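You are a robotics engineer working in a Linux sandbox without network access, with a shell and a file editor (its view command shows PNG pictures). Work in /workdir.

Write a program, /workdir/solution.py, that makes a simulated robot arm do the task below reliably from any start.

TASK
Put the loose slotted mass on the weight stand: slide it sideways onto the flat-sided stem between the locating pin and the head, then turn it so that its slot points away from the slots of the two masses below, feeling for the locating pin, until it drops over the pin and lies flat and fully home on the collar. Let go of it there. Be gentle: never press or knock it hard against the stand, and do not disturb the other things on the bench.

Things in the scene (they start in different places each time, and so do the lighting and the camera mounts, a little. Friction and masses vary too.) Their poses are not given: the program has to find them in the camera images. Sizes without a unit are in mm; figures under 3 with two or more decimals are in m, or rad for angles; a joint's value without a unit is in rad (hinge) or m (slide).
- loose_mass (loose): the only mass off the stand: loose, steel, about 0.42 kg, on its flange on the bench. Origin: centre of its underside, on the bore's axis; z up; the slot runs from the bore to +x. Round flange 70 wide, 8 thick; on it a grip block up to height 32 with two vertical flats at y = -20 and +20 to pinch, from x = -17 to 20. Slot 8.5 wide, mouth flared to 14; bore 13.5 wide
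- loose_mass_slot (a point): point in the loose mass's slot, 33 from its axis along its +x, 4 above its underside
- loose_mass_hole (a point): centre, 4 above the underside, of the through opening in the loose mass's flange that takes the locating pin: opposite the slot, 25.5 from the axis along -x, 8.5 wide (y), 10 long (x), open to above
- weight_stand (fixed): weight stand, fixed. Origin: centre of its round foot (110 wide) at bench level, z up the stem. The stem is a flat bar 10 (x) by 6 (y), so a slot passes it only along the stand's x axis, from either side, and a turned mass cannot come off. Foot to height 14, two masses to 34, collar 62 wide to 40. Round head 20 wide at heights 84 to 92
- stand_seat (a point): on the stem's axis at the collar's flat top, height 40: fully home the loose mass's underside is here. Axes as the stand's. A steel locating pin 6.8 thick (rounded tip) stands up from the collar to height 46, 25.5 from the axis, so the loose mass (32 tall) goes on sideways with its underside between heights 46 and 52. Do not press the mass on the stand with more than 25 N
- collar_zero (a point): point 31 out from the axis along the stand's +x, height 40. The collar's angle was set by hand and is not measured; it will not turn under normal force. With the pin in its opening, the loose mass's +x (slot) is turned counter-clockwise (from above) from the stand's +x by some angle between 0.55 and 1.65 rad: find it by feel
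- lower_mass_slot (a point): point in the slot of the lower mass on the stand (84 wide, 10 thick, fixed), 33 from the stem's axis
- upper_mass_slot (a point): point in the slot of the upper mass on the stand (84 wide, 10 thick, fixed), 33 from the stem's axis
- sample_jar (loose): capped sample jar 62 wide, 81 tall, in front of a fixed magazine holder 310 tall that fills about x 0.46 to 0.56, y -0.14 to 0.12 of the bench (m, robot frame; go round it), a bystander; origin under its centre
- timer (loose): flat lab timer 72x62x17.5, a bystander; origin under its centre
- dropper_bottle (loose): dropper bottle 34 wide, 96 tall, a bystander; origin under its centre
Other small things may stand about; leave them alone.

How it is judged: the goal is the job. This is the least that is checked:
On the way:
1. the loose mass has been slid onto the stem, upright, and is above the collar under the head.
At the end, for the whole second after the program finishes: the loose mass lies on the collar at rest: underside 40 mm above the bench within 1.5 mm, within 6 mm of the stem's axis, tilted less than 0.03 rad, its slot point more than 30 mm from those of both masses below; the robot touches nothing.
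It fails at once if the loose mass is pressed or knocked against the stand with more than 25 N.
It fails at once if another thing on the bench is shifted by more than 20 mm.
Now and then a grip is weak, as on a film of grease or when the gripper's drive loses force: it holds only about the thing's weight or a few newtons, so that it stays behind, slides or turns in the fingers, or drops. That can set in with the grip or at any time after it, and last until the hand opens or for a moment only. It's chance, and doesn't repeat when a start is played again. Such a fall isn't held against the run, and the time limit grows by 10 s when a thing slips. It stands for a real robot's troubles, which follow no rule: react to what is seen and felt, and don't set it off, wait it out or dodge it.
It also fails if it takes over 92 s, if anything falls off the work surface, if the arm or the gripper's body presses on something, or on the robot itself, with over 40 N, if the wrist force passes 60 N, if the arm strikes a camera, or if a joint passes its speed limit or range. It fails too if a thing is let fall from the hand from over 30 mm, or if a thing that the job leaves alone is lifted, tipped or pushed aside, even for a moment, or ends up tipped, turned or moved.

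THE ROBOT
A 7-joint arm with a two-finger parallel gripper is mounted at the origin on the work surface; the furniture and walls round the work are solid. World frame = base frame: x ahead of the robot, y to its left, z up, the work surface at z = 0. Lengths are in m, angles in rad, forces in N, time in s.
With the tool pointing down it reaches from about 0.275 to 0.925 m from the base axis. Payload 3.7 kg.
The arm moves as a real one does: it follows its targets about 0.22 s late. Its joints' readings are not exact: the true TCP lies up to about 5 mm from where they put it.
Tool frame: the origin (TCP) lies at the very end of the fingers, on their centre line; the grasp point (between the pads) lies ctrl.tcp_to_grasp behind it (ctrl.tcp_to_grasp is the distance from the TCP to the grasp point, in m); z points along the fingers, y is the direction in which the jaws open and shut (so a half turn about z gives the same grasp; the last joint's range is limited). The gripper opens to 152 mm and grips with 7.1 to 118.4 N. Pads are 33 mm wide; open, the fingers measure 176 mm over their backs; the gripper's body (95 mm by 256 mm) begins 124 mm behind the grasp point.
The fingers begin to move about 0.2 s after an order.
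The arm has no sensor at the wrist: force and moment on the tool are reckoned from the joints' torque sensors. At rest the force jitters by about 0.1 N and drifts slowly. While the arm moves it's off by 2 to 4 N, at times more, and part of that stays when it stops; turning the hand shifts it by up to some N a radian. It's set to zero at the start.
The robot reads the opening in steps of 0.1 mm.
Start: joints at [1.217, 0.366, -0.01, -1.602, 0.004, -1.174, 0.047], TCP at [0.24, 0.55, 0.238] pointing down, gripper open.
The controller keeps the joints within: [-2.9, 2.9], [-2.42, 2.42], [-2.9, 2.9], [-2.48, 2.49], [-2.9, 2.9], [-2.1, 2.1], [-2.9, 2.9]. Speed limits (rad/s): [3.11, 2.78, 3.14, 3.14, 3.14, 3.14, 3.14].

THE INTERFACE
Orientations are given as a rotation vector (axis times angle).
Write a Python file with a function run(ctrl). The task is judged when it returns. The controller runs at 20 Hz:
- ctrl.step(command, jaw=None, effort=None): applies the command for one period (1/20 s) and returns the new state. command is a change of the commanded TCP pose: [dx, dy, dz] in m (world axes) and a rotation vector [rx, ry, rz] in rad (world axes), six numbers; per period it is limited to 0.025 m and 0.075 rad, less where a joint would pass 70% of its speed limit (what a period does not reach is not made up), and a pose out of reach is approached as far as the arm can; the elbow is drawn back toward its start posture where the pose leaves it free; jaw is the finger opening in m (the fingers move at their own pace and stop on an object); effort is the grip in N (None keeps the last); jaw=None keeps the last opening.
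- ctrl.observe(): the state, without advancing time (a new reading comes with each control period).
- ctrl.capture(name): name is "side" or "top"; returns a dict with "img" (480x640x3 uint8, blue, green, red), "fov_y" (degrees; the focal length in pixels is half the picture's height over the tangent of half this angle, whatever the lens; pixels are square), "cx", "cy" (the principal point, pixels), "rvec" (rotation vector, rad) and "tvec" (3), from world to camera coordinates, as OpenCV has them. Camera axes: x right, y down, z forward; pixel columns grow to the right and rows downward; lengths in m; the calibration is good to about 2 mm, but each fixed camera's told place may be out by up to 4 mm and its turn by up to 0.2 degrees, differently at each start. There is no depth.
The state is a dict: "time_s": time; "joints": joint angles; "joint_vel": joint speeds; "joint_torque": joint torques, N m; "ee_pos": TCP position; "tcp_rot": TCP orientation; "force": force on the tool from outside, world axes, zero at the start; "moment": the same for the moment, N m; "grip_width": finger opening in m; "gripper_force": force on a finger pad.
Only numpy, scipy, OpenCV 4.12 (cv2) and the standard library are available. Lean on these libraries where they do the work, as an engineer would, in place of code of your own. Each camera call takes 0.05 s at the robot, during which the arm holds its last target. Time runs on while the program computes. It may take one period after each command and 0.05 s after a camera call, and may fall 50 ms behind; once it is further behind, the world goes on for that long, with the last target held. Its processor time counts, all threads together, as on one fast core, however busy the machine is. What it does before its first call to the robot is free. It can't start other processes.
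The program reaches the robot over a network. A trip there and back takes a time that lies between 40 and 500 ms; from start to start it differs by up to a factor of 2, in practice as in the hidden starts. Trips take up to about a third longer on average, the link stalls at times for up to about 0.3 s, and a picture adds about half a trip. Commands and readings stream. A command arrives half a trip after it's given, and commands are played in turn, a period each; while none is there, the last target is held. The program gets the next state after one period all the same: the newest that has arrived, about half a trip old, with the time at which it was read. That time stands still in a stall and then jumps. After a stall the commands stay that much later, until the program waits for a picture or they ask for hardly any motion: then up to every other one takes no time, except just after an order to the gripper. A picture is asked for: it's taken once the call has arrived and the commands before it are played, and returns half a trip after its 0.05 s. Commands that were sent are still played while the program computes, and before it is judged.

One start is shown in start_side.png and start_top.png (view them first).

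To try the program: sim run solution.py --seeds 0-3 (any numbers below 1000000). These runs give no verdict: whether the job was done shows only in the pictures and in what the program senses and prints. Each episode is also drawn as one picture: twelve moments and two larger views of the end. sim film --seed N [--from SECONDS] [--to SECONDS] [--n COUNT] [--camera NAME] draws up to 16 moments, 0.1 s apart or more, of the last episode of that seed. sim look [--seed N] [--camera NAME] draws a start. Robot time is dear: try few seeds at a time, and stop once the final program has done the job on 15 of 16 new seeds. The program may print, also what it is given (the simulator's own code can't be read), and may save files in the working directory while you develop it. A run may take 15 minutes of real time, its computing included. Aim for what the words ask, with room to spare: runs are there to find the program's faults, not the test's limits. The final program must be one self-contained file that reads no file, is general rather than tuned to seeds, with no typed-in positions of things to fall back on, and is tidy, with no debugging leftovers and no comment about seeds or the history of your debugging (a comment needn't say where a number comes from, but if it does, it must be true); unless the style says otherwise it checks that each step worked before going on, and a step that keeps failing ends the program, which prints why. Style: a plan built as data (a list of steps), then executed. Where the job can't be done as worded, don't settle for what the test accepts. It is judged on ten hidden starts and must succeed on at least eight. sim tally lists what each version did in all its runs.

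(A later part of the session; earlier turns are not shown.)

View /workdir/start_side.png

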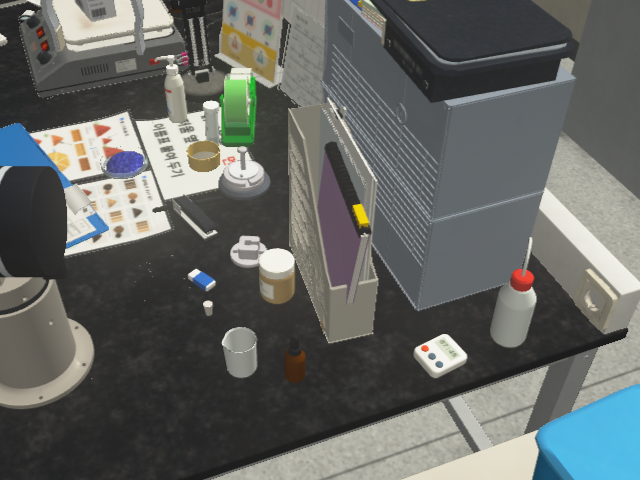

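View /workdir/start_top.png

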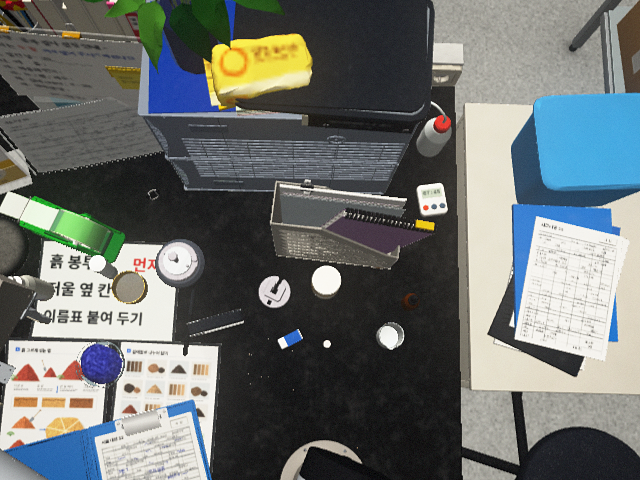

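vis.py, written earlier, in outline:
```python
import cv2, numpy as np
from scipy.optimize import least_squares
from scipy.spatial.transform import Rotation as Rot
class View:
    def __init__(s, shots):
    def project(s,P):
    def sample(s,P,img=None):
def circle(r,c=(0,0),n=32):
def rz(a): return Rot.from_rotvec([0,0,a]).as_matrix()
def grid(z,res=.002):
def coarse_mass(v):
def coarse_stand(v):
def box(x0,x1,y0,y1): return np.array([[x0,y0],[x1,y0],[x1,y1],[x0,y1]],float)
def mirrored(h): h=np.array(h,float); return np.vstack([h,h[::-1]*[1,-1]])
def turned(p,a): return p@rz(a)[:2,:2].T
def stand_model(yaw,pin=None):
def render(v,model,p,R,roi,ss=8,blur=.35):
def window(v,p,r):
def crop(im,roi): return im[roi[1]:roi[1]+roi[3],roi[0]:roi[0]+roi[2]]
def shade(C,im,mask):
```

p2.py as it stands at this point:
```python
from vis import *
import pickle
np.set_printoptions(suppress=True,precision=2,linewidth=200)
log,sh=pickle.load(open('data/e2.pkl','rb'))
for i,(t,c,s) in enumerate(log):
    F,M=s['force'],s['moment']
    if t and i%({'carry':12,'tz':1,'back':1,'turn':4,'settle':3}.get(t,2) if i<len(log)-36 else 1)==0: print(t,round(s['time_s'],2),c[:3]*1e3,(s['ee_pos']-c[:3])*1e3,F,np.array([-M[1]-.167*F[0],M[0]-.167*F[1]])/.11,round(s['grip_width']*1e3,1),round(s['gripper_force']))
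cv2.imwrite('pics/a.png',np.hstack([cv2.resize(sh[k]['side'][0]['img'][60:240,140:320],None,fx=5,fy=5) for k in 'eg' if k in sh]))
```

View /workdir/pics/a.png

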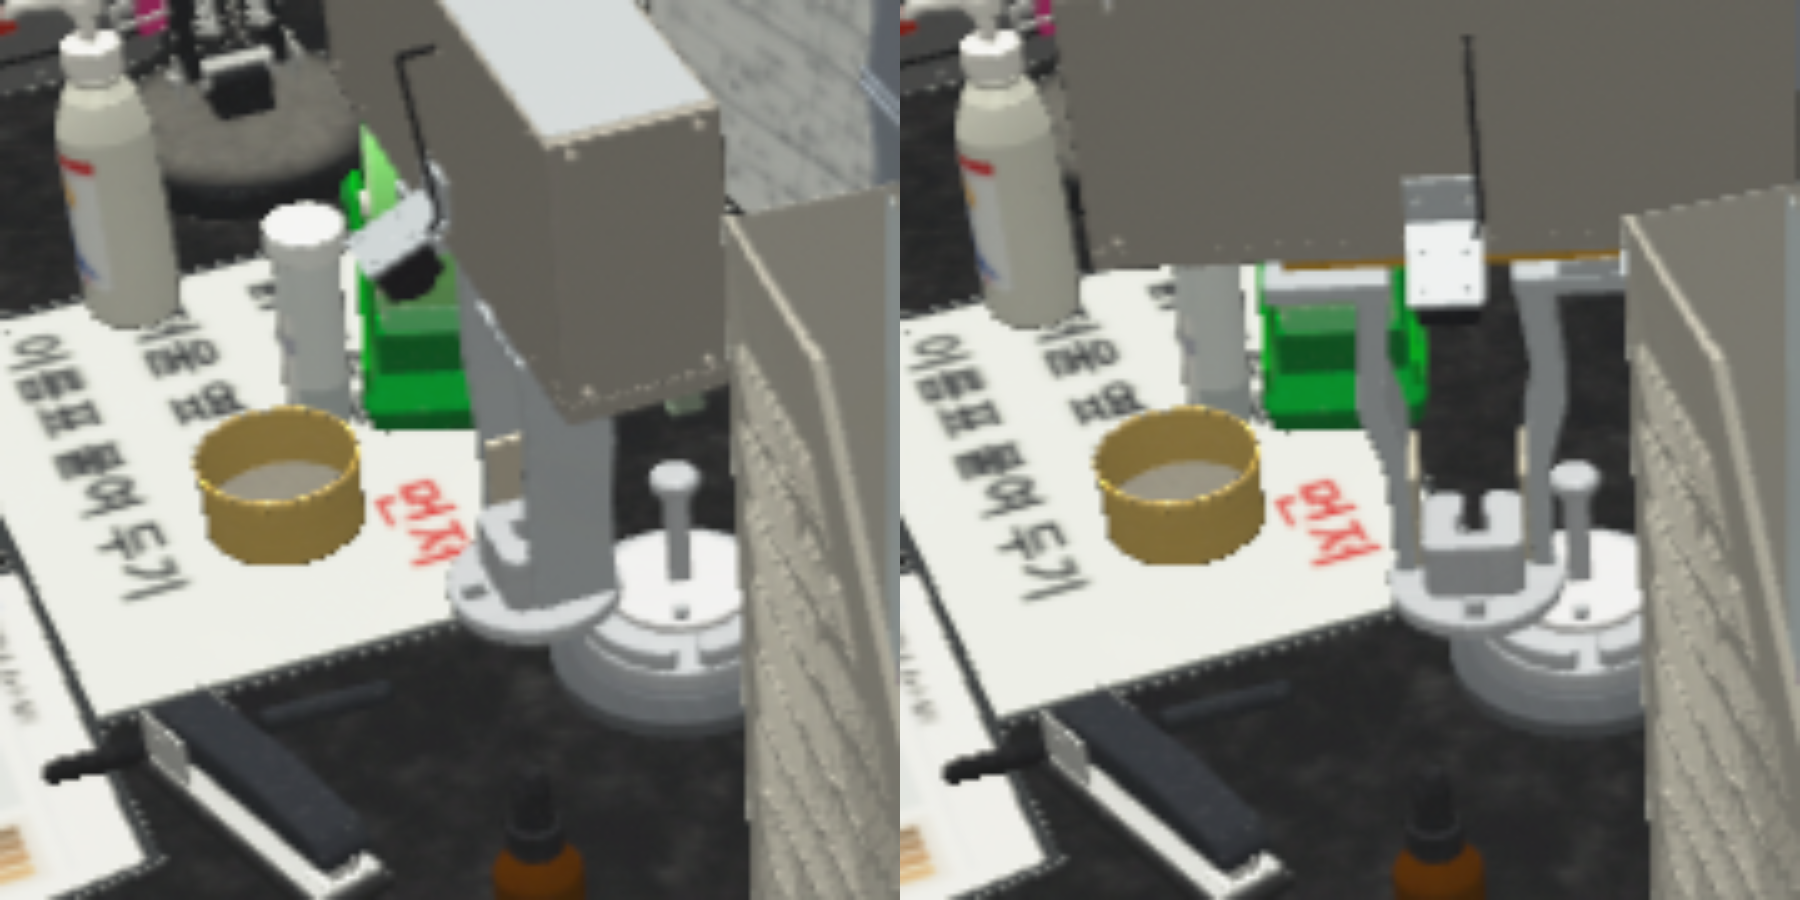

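```bash
cd /workdir; cat > kin.py <<'E'
from vis import *
import pickle
np.set_printoptions(suppress=True,precision=2,linewidth=200)
log,sh=pickle.load(open('data/e2.pkl','rb'))
Q=np.array([s['joints'] for t,c,s in log]);P=np.array([s['ee_pos'] for t,c,s in log]);R=Rot.from_rotvec([s['tcp_rot'] for t,c,s in log])
import itertools
best=min(((np.mean((np.prod([Rot.from_euler('zy'[i%2],Q[:,[i]]*(sg[i//2] if i%2 else 1)).as_matrix()[None] for i in range(1)],0)*0)),sg) for sg in [(1,1,1)]))
def chain(Q,sg):
    o=[Rot.identity(len(Q))]
    for i in range(7): o.append(o[-1]*Rot.from_euler('zy'[i%2],Q[:,[i]]*(sg[i//2] if i%2 else 1)))
    return o
for sg in itertools.product((1,-1),repeat=3):
    d=chain(Q,sg)[-1].inv()*R; e=(d*d[0].inv()).magnitude().max()
    if e<.05: print(sg,e,d[0].as_rotvec()); S=sg
o=chain(Q,S);A=np.concatenate([k.as_matrix() for k in o[1:]],2).reshape(-1,21);c=np.linalg.lstsq(A,P.ravel(),rcond=1e-6)[0];print(c.reshape(7,3)*1e3,np.abs(A@c-P.ravel()).max())
for i,(t,cu,s) in enumerate(log):
    if (s['time_s']>27 and i%3==0) or (10<s['time_s']<13 and i%3==0):
        e=(R[i]*(Rot.from_euler('Z',cu[3])*Rot.from_rotvec([np.pi,0,0])).inv()).as_rotvec()
        print(round(s['time_s'],2),(P[i]-cu[:3])*1e3,e*1e3,np.round(Q[i]*1e3,1),s['joint_torque'].round(1))
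E
python3 kin.py
```

```text
(1, -1, -1) 1.5873651519341835e-15 [ 0.   -0.    3.14]
(-1, 1, 1) 0.02937950458579946 [0.   0.   3.14]
[[ 305.84   17.71   -8.05]
 [-319.32   17.71 -225.04]
 [  41.46  136.62 -225.04]
 [ -49.42  136.62   33.87]
 [ 440.09 -172.54   33.87]
 [-614.73 -172.54 -195.67]
 [  -0.09    7.43 -195.67]] 0.03856215711429131
10.01 [0.18 0.43 0.65] [-0.08  0.1   0.04] [ -202.4   428.3  -161.6 -2205.6   135.5  -516.6  -894. ] [-15.6 -80.5   7.2   1.9  -4.2  -4.3   0.6]
10.15 [0.34 0.39 0.72] [-0.12 -0.07  0.06] [ -203.2   428.   -160.5 -2205.6   134.5  -516.6  -893.1] [-16.2 -80.1   6.5   1.1  -4.5  -4.3   0.6]
10.31 [0.51 0.33 0.79] [-0.16 -0.23  0.08] [ -204.1   427.7  -159.4 -2205.6   133.5  -516.6  -892.1] [-16.  -80.2   6.7  -0.1  -4.4  -4.4   0.5]
10.45 [0.66 0.29 0.84] [-0.2  -0.36  0.1 ] [ -204.9   427.5  -158.4 -2205.6   132.7  -516.6  -891.3] [-16.3 -80.3   6.4  -1.   -4.5  -4.2   0.6]
10.61 [0.82 0.24 1.2 ] [-0.23 -0.5   0.12] [ -205.7   427.2  -157.3 -2205.6   131.7  -516.6  -890.3] [-16.3 -80.2   6.3  -2.7  -4.6  -4.    0.6]
10.75 [0.95 0.21 1.54] [-0.26 -0.62  0.14] [ -206.4   427.   -156.4 -2205.6   131.   -516.6  -889.6] [-16.4 -79.8   6.4  -4.6  -4.5  -3.7   0.6]
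10.91 [1.05 0.21 1.79] [-0.16 -0.58  0.16] [ -207.3   427.   -155.4 -2205.6   130.2  -516.6  -888.8] [-16.5 -78.2   6.2  -6.4  -4.6  -3.    0.6]
11.05 [-0.33  0.74  1.63] [0.67 1.31 0.04] [ -208.1   427.   -154.4 -2207.6   129.7  -516.6  -888.3] [-16.6 -75.7   6.1  -3.7  -4.7  -2.4   0.6]
11.21 [-0.54  0.87  1.79] [0.97 1.73 0.05] [ -208.9   427.   -153.3 -2208.    129.1  -516.6  -887.7] [-16.3 -71.1   6.3  -3.4  -4.5  -0.8   0.6]
11.35 [-0.7   0.99  1.97] [1.24 2.06 0.06] [ -209.7   427.   -152.4 -2208.3   128.6  -516.6  -887.2] [-16.3 -65.7   6.4  -2.5  -4.5   1.    0.7]
11.5 [-0.13  0.73  2.11] [0.59 0.53 0.06] [ -210.5   427.   -151.4 -2208.8   128.1  -514.3  -886.6] [-16.5 -57.    6.2  -2.9  -4.6   0.9   0.6]
11.65 [0.48 0.48 2.27] [-0.03 -1.03  0.07] [ -211.4   427.   -150.3 -2209.2   127.5  -512.2  -886.1] [-16.7 -46.6   5.9  -3.3  -4.7   1.    0.6]
11.8 [0.78 0.36 2.43] [-0.35 -1.9   0.07] [ -212.1   427.   -149.4 -2209.6   127.1  -510.8  -885.7] [-16.9 -35.1   5.7  -4.   -4.8   0.6   0.5]
11.96 [1.   0.29 2.6 ] [-0.57 -2.58  0.06] [ -212.8   427.   -148.6 -2210.    126.7  -509.6  -885.3] [-17.  -21.2   5.5  -4.5  -4.8   0.4   0.5]
12.1 [1.16 0.24 2.78] [-0.71 -3.08  0.06] [ -213.4   427.   -147.8 -2210.3   126.4  -508.7  -885. ] [-16.8  -7.2   5.8  -4.3  -4.7   0.5   0.5]
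12.25 [1.12 0.23 2.64] [-0.71 -2.85  0.08] [ -214.    427.8  -147.1 -2210.6   126.   -507.7  -884.6] [-17.1  -5.8   5.7  -3.6  -4.8   0.9   0.6]
12.41 [0.44 0.39 1.68] [-0.17 -0.58  0.06] [ -214.6   430.5  -146.3 -2211.1   125.7  -506.8  -884.3] [-16.7 -10.1   6.   -2.8  -4.7   1.2   0.7]
12.56 [0.41 0.4  0.06] [-0.04 -0.23 -0.22] [ -215.1   431.   -145.8 -2211.    125.5  -506.7  -883.8] [-17.6  -3.    6.2  -4.8  -4.8   1.3   0.5]
12.71 [0.42 0.4  0.03] [ 0.03 -0.14 -0.34] [ -215.5   431.   -145.3 -2211.1   125.1  -506.8  -883.3] [-17.2 -10.    5.8  -4.7  -4.9   1.1   0.5]
12.86 [0.41 0.39 0.02] [-0.12  0.02 -0.45] [ -215.5   431.   -145.1 -2211.1   124.5  -506.8  -882.5] [-17.6 -17.9   5.6  -4.1  -5.1   0.    0.4]
27.15 [0.87 0.84 1.26] [ 0.68 -0.94 -0.09] [  629.7   467.2   -59.7 -1924.1    39.5  -750.2   547.4] [ 22.5 -30.8  -8.4  28.3   4.9  -3.2  -1.2]
27.32 [0.77 0.82 1.27] [  0.7   -0.95 -10.19] [  629.9   467.2   -60.  -1924.1    39.7  -750.2   547.2] [ 22.5 -28.4  -8.6  26.9   4.9  -3.2  -1.2]
27.47 [0.43 0.8  1.28] [  0.71  -0.95 -47.27] [  630.    467.2   -60.2 -1924.1    39.8  -750.2   545.8] [ 20.7 -26.2  -7.8  25.5   4.7  -3.1  -1.2]
27.61 [-0.19  0.8   1.28] [   0.75   -0.93 -113.29] [  630.    467.2   -60.2 -1924.1    39.8  -750.2   536.2] [  4.8 -29.6   2.4  22.9   2.4  -2.8  -1.2]
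27.77 [-1.71  2.41  0.99] [   2.13    0.37 -190.8 ] [  628.2   467.2   -55.6 -1924.1    39.5  -750.2   503.3] [-18.  -45.9  15.7  16.9  -4.2  -1.9  -1.2]
27.92 [-1.89  4.18  0.24] [   2.16    1.16 -261.66] [  615.9   467.2   -37.5 -1924.1    28.3  -750.2   442.5] [-16.9 -67.1  13.4   8.1  -3.9  -2.   -1.2]
28.07 [-1.23  4.79 -0.82] [   1.33    1.92 -318.68] [  596.6   467.2   -13.2 -1924.8    12.   -750.2   350.9] [-16.8 -94.1  14.2   0.6  -3.8  -2.4  -1.3]
28.22 [-2.32  4.22 -2.17] [  -0.65    4.41 -350.55] [  572.1   465.     17.6 -1930.1    -7.8  -750.2   232.3] [-17.4 -94.   13.6   4.   -4.3  -1.2  -1.2]
28.37 [-2.34  4.21 -2.05] [  -0.42    4.58 -352.26] [  544.8   460.3    51.8 -1935.4   -29.5  -750.2    95.3] [-17.5 -90.1  12.7   2.7  -4.5  -1.6  -1.2]
28.42 [-2.99  4.23 -2.03] [  -0.5     4.62 -432.46] [  535.5   458.8    63.3 -1937.2   -36.8  -750.2    47.4] [-17.6 -91.   12.1   3.7  -4.6  -1.4  -1.1]
28.42 [-3.84  4.23 -2.03] [  -0.73    4.61 -533.45] [  535.5   458.8    63.3 -1937.2   -36.8  -750.2    47.4] [-17.6 -91.   12.1   3.7  -4.6  -1.4  -1.1]
28.82 [-1.84  4.28 -2.18] [   0.68    5.1  -276.37] [  483.    451.8   128.5 -1947.5   -76.4  -750.3  -236.9] [-19.4 -97.6   8.2   5.2  -5.8  -1.5  -0.9]
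28.97 [-2.19  3.08 -1.92] [  -0.42    4.93 -233.94] [  473.4   449.2   139.7 -1951.2   -84.4  -750.8  -300.1] [-18.8 -89.9  10.7   7.4  -5.5  -1.1  -1. ]
29.12 [-1.27  3.6  -1.68] [   0.67    4.57 -145.45] [  462.1   447.9   153.9 -1952.5   -92.5  -751.1  -385.6] [-16.9 -90.    7.7   6.   -5.5  -1.2  -0.9]
29.25 [-0.25  3.84 -1.54] [  1.43   3.82 -77.22] [  455.9   447.6   161.2 -1952.6   -96.9  -751.1  -450.2] [-14.9 -90.7   7.6   6.2  -5.1  -1.6  -0.8]
29.42 [-0.01  3.78 -1.53] [  1.61   3.64 -24.93] [  454.8   447.6   162.2 -1952.6   -97.6  -751.   -502.2] [ -8.7 -97.2  -0.2   6.1  -5.3  -1.8  -0.8]
29.56 [ 0.45  3.52 -0.71] [ 2.04  2.18 -3.98] [  454.8   446.1   161.4 -1952.6   -97.5  -751.   -523.9] [ 13.3 -90.6 -17.8   6.3  -3.1  -1.5  -0.7]
29.72 [ 0.42  2.11 -0.21] [0.71 1.07 4.9 ] [  460.    445.3   153.3 -1952.6   -94.8  -751.   -536.8] [ 11.  -87.7 -21.4  11.    0.   -2.2  -0.5]
29.87 [-0.24  0.51 -0.09] [-0.67  1.15  5.77] [  467.6   445.3   142.  -1952.6   -89.3  -751.   -544.3] [ 11.  -77.1 -20.1  17.2   0.3  -2.1  -0.5]
30.01 [-0.89 -1.    0.03] [-1.94  1.26  5.45] [  474.7   445.3   131.4 -1952.6   -84.1  -751.   -550.3] [ 12.8 -68.1 -18.1  22.3   1.1  -2.3  -0.6]
30.78 [-1.4  -2.08  3.07] [-1.73 -0.59  0.83] [  507.3   445.4    87.9 -1944.    -57.8  -755.   -572.1] [ 14.9 -13.9 -13.7  35.3   1.7  -0.6  -0.8]
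30.94 [-1.68 -2.02  3.11] [-1.64 -0.63  0.84] [  507.6   445.4    87.4 -1943.9   -57.4  -755.   -572.5] [ 16.1 -13.1 -14.4  35.6   1.7  -0.5  -0.8]
31.09 [-1.89 -1.91  3.06] [-1.46 -0.55  0.88] [  509.9   446.     84.3 -1942.9   -55.2  -755.1  -574.6] [ 15.8 -17.7 -14.7  35.4   1.7  -0.6  -0.8]
31.24 [-2.16 -1.9   2.97] [-1.84  0.15  0.99] [  514.3   447.5    78.4 -1940.8   -51.6  -756.3  -578.4] [ 15.7 -16.8 -14.7  34.5   1.8  -0.3  -0.8]
31.39 [-2.42 -1.88  2.97] [-1.93  0.57  1.06] [  519.3   448.9    71.7 -1938.8   -47.2  -757.   -582.8] [ 15.2 -16.5 -14.8  34.6   1.7  -0.1  -0.8]
31.52 [-2.68 -1.86  2.95] [-2.01  0.97  1.12] [  523.7   450.1    65.7 -1936.9   -43.2  -757.8  -586.8] [ 14.9 -16.5 -15.1  34.9   1.6   0.1  -0.8]
31.69 [-2.94 -1.84  2.94] [-2.1   1.49  1.2 ] [  529.    451.6    58.5 -1934.7   -38.5  -758.8  -591.6] [ 14.5 -16.2 -15.4  35.1   1.4   0.3  -0.8]
31.82 [-3.21 -1.81  2.93] [-2.17  1.88  1.26] [  532.7   452.7    53.4 -1933.1   -35.1  -759.5  -595. ] [ 14.3 -15.9 -15.6  35.3   1.3   0.6  -0.8]
31.82 [-3.49 -1.78  2.93] [-2.17  1.88  1.26] [  532.7   452.7    53.4 -1933.1   -35.1  -759.5  -595. ] [ 14.3 -15.9 -15.6  35.3   1.3   0.6  -0.8]
32.14 [-3.74 -1.77  2.9 ] [-2.38  2.73  1.35] [  540.4   455.     42.9 -1929.7   -28.1  -761.1  -602. ] [ 13.5 -15.9 -15.5  35.3   1.2   0.8  -0.8]
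32.28 [-4.01 -1.74  2.92] [-2.35  2.97  1.45] [  542.3   455.6    40.2 -1928.8   -26.1  -761.5  -604. ] [ 14.1 -15.  -16.3  35.6   1.1   0.9  -0.8]
32.44 [-2.69 -1.9   2.9 ] [-2.4   3.43  1.48] [  545.6   456.6    35.6 -1927.2   -23.   -762.3  -607.2] [ 13.4 -15.3 -16.6  35.8   0.9   1.1  -0.8]
32.58 [-2.68 -1.91  2.89] [-2.48  3.84  1.54] [  548.6   457.6    31.5 -1925.8   -20.1  -763.   -610.1] [ 13.2 -15.2 -16.6  36.2   0.9   1.4  -0.7]
32.73 [-2.69 -1.9   2.87] [-2.55  4.13  1.54] [  552.2   458.7    26.6 -1924.4   -16.9  -763.6  -613.2] [ 14.1 -16.8 -16.8  35.3   0.9   1.6  -0.7]
32.89 [-2.86 -1.95  3.04] [-2.79  3.5   1.79] [  556.6   458.9    21.5 -1924.    -14.4  -763.3  -615.5] [ 13.5 -16.2 -16.6  35.1   1.2   2.3  -0.7]
33.04 [-2.9  -1.95  3.07] [-2.8   3.31  1.72] [  560.    459.5    17.1 -1923.2   -11.8  -763.3  -617.8] [ 13.8 -16.9 -16.5  34.8   1.3   2.4  -0.6]
33.19 [-2.89 -1.94  3.05] [-2.72  3.23  1.64] [  563.    460.2    13.1 -1922.3    -9.2  -763.3  -620.2] [ 13.8 -16.8 -16.5  34.7   1.3   2.2  -0.7]
33.34 [-2.88 -1.94  3.04] [-2.63  3.16  1.59] [  565.9   460.9     9.3 -1921.5    -6.7  -763.3  -622.6] [ 13.9 -16.8 -16.5  34.7   1.3   2.1  -0.7]
```

```bash
cd /workdir; cat > kin.py <<'E'
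from vis import *
import pickle
np.set_printoptions(suppress=True,precision=2,linewidth=200)
log,sh=pickle.load(open('data/e2.pkl','rb'))
Q=np.array([s['joints'] for t,c,s in log]);P=np.array([s['ee_pos'] for t,c,s in log])
def chain(Q,sg=(1,-1,-1)):
    o=[Rot.identity(len(Q))]
    for i in range(7): o.append(o[-1]*Rot.from_euler('zy'[i%2],Q[:,[i]]*(sg[i//2] if i%2 else 1)))
    return o
A=np.concatenate([k.as_matrix() for k in chain(Q)],2).reshape(-1,24);C=np.linalg.lstsq(A,P.ravel(),rcond=1e-8)[0]
def fk(q):
    o=chain(q[None]); return np.concatenate([k.as_matrix()[0] for k in o],1)@C,o[-1][0]*Rot.from_euler('z',np.pi)
def jac(q):
    p,R=fk(q);return np.array([np.r_[(a:=fk(q+e*1e-6))[0]-p,(a[1]*R.inv()).as_rotvec()]/1e-6 for e in np.eye(7)]).T
def plot(rows,T,name,W=1900,H=170):
    im=np.full((H*len(rows),W,3),255,'u1');x=(T-T[0])/(T[-1]-T[0])*(W-1)
    for t in range(int(T[0])+1,int(T[-1])+1):
        u=int((t-T[0])/(T[-1]-T[0])*(W-1)); im[:,u]=225; cv2.putText(im,str(t),(u,len(im)-4),0,.35,(0,0,0))
    for k,(n,ys,lo,hi) in enumerate(rows):
        sub=im[k*H:(k+1)*H];sub[0]=0
        if lo<0<hi: sub[int(hi/(hi-lo)*H)]=170
        cv2.putText(sub,f'{n} [{lo:.4g},{hi:.4g}]',(3,14),0,.5,(0,0,0))
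        for y,col in zip(ys,[(0,0,220),(0,150,0),(220,0,0),(0,0,0)]):
            cv2.polylines(sub,[np.c_[x,np.clip((hi-y)/(hi-lo),0,1)*(H-1)].astype('i4')],False,col,1,16)
    cv2.imwrite(name,im)
if __name__=='__main__':
    print(C.reshape(8,3)*1e3,np.abs(A@C-P.ravel()).max())
    T=np.array([s['time_s'] for t,c,s in log]);TQ=np.array([s['joint_torque'] for t,c,s in log]);V=np.array([s['joint_vel'] for t,c,s in log])
    E=[]
    for i in range(len(log)):
        cu=log[max(i-6,0)][1];p,R=fk(Q[i])
        E.append(np.linalg.pinv(jac(Q[i]))@np.r_[cu[:3]+[.00013,.00059,.00024]-p,(Rot.from_euler('Z',cu[3])*Rot.from_rotvec([np.pi,0,0])*R.inv()).as_rotvec()])
    E=np.array(E)*1e3
    rows=[]
    for j in range(7):
        tq=TQ[:,j]-np.median(TQ[:,j]);sc=abs(tq).max()
        rows.append((f'j{j+1} err mrad(red) torque(green,{sc:.0f}) vel(blue)',[E[:,j],tq/sc*10,np.tanh(V[:,j]*20)*9],-10,10))
    plot(rows,T,'pics/a.png',H=220)
E
python3 kin.py
```

View /workdir/pics/a.png

```text
[[ -0.    -0.   151.71]
 [ -0.    45.   151.71]
 [  0.    45.   275.31]
 [ -0.   -34.9  275.31]
 [ -0.   -34.9  218.56]
 [  0.   -25.22 218.56]
 [ -0.   -25.22 205.11]
 [ -0.     0.   205.11]] 1.0685896612017132e-15
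```

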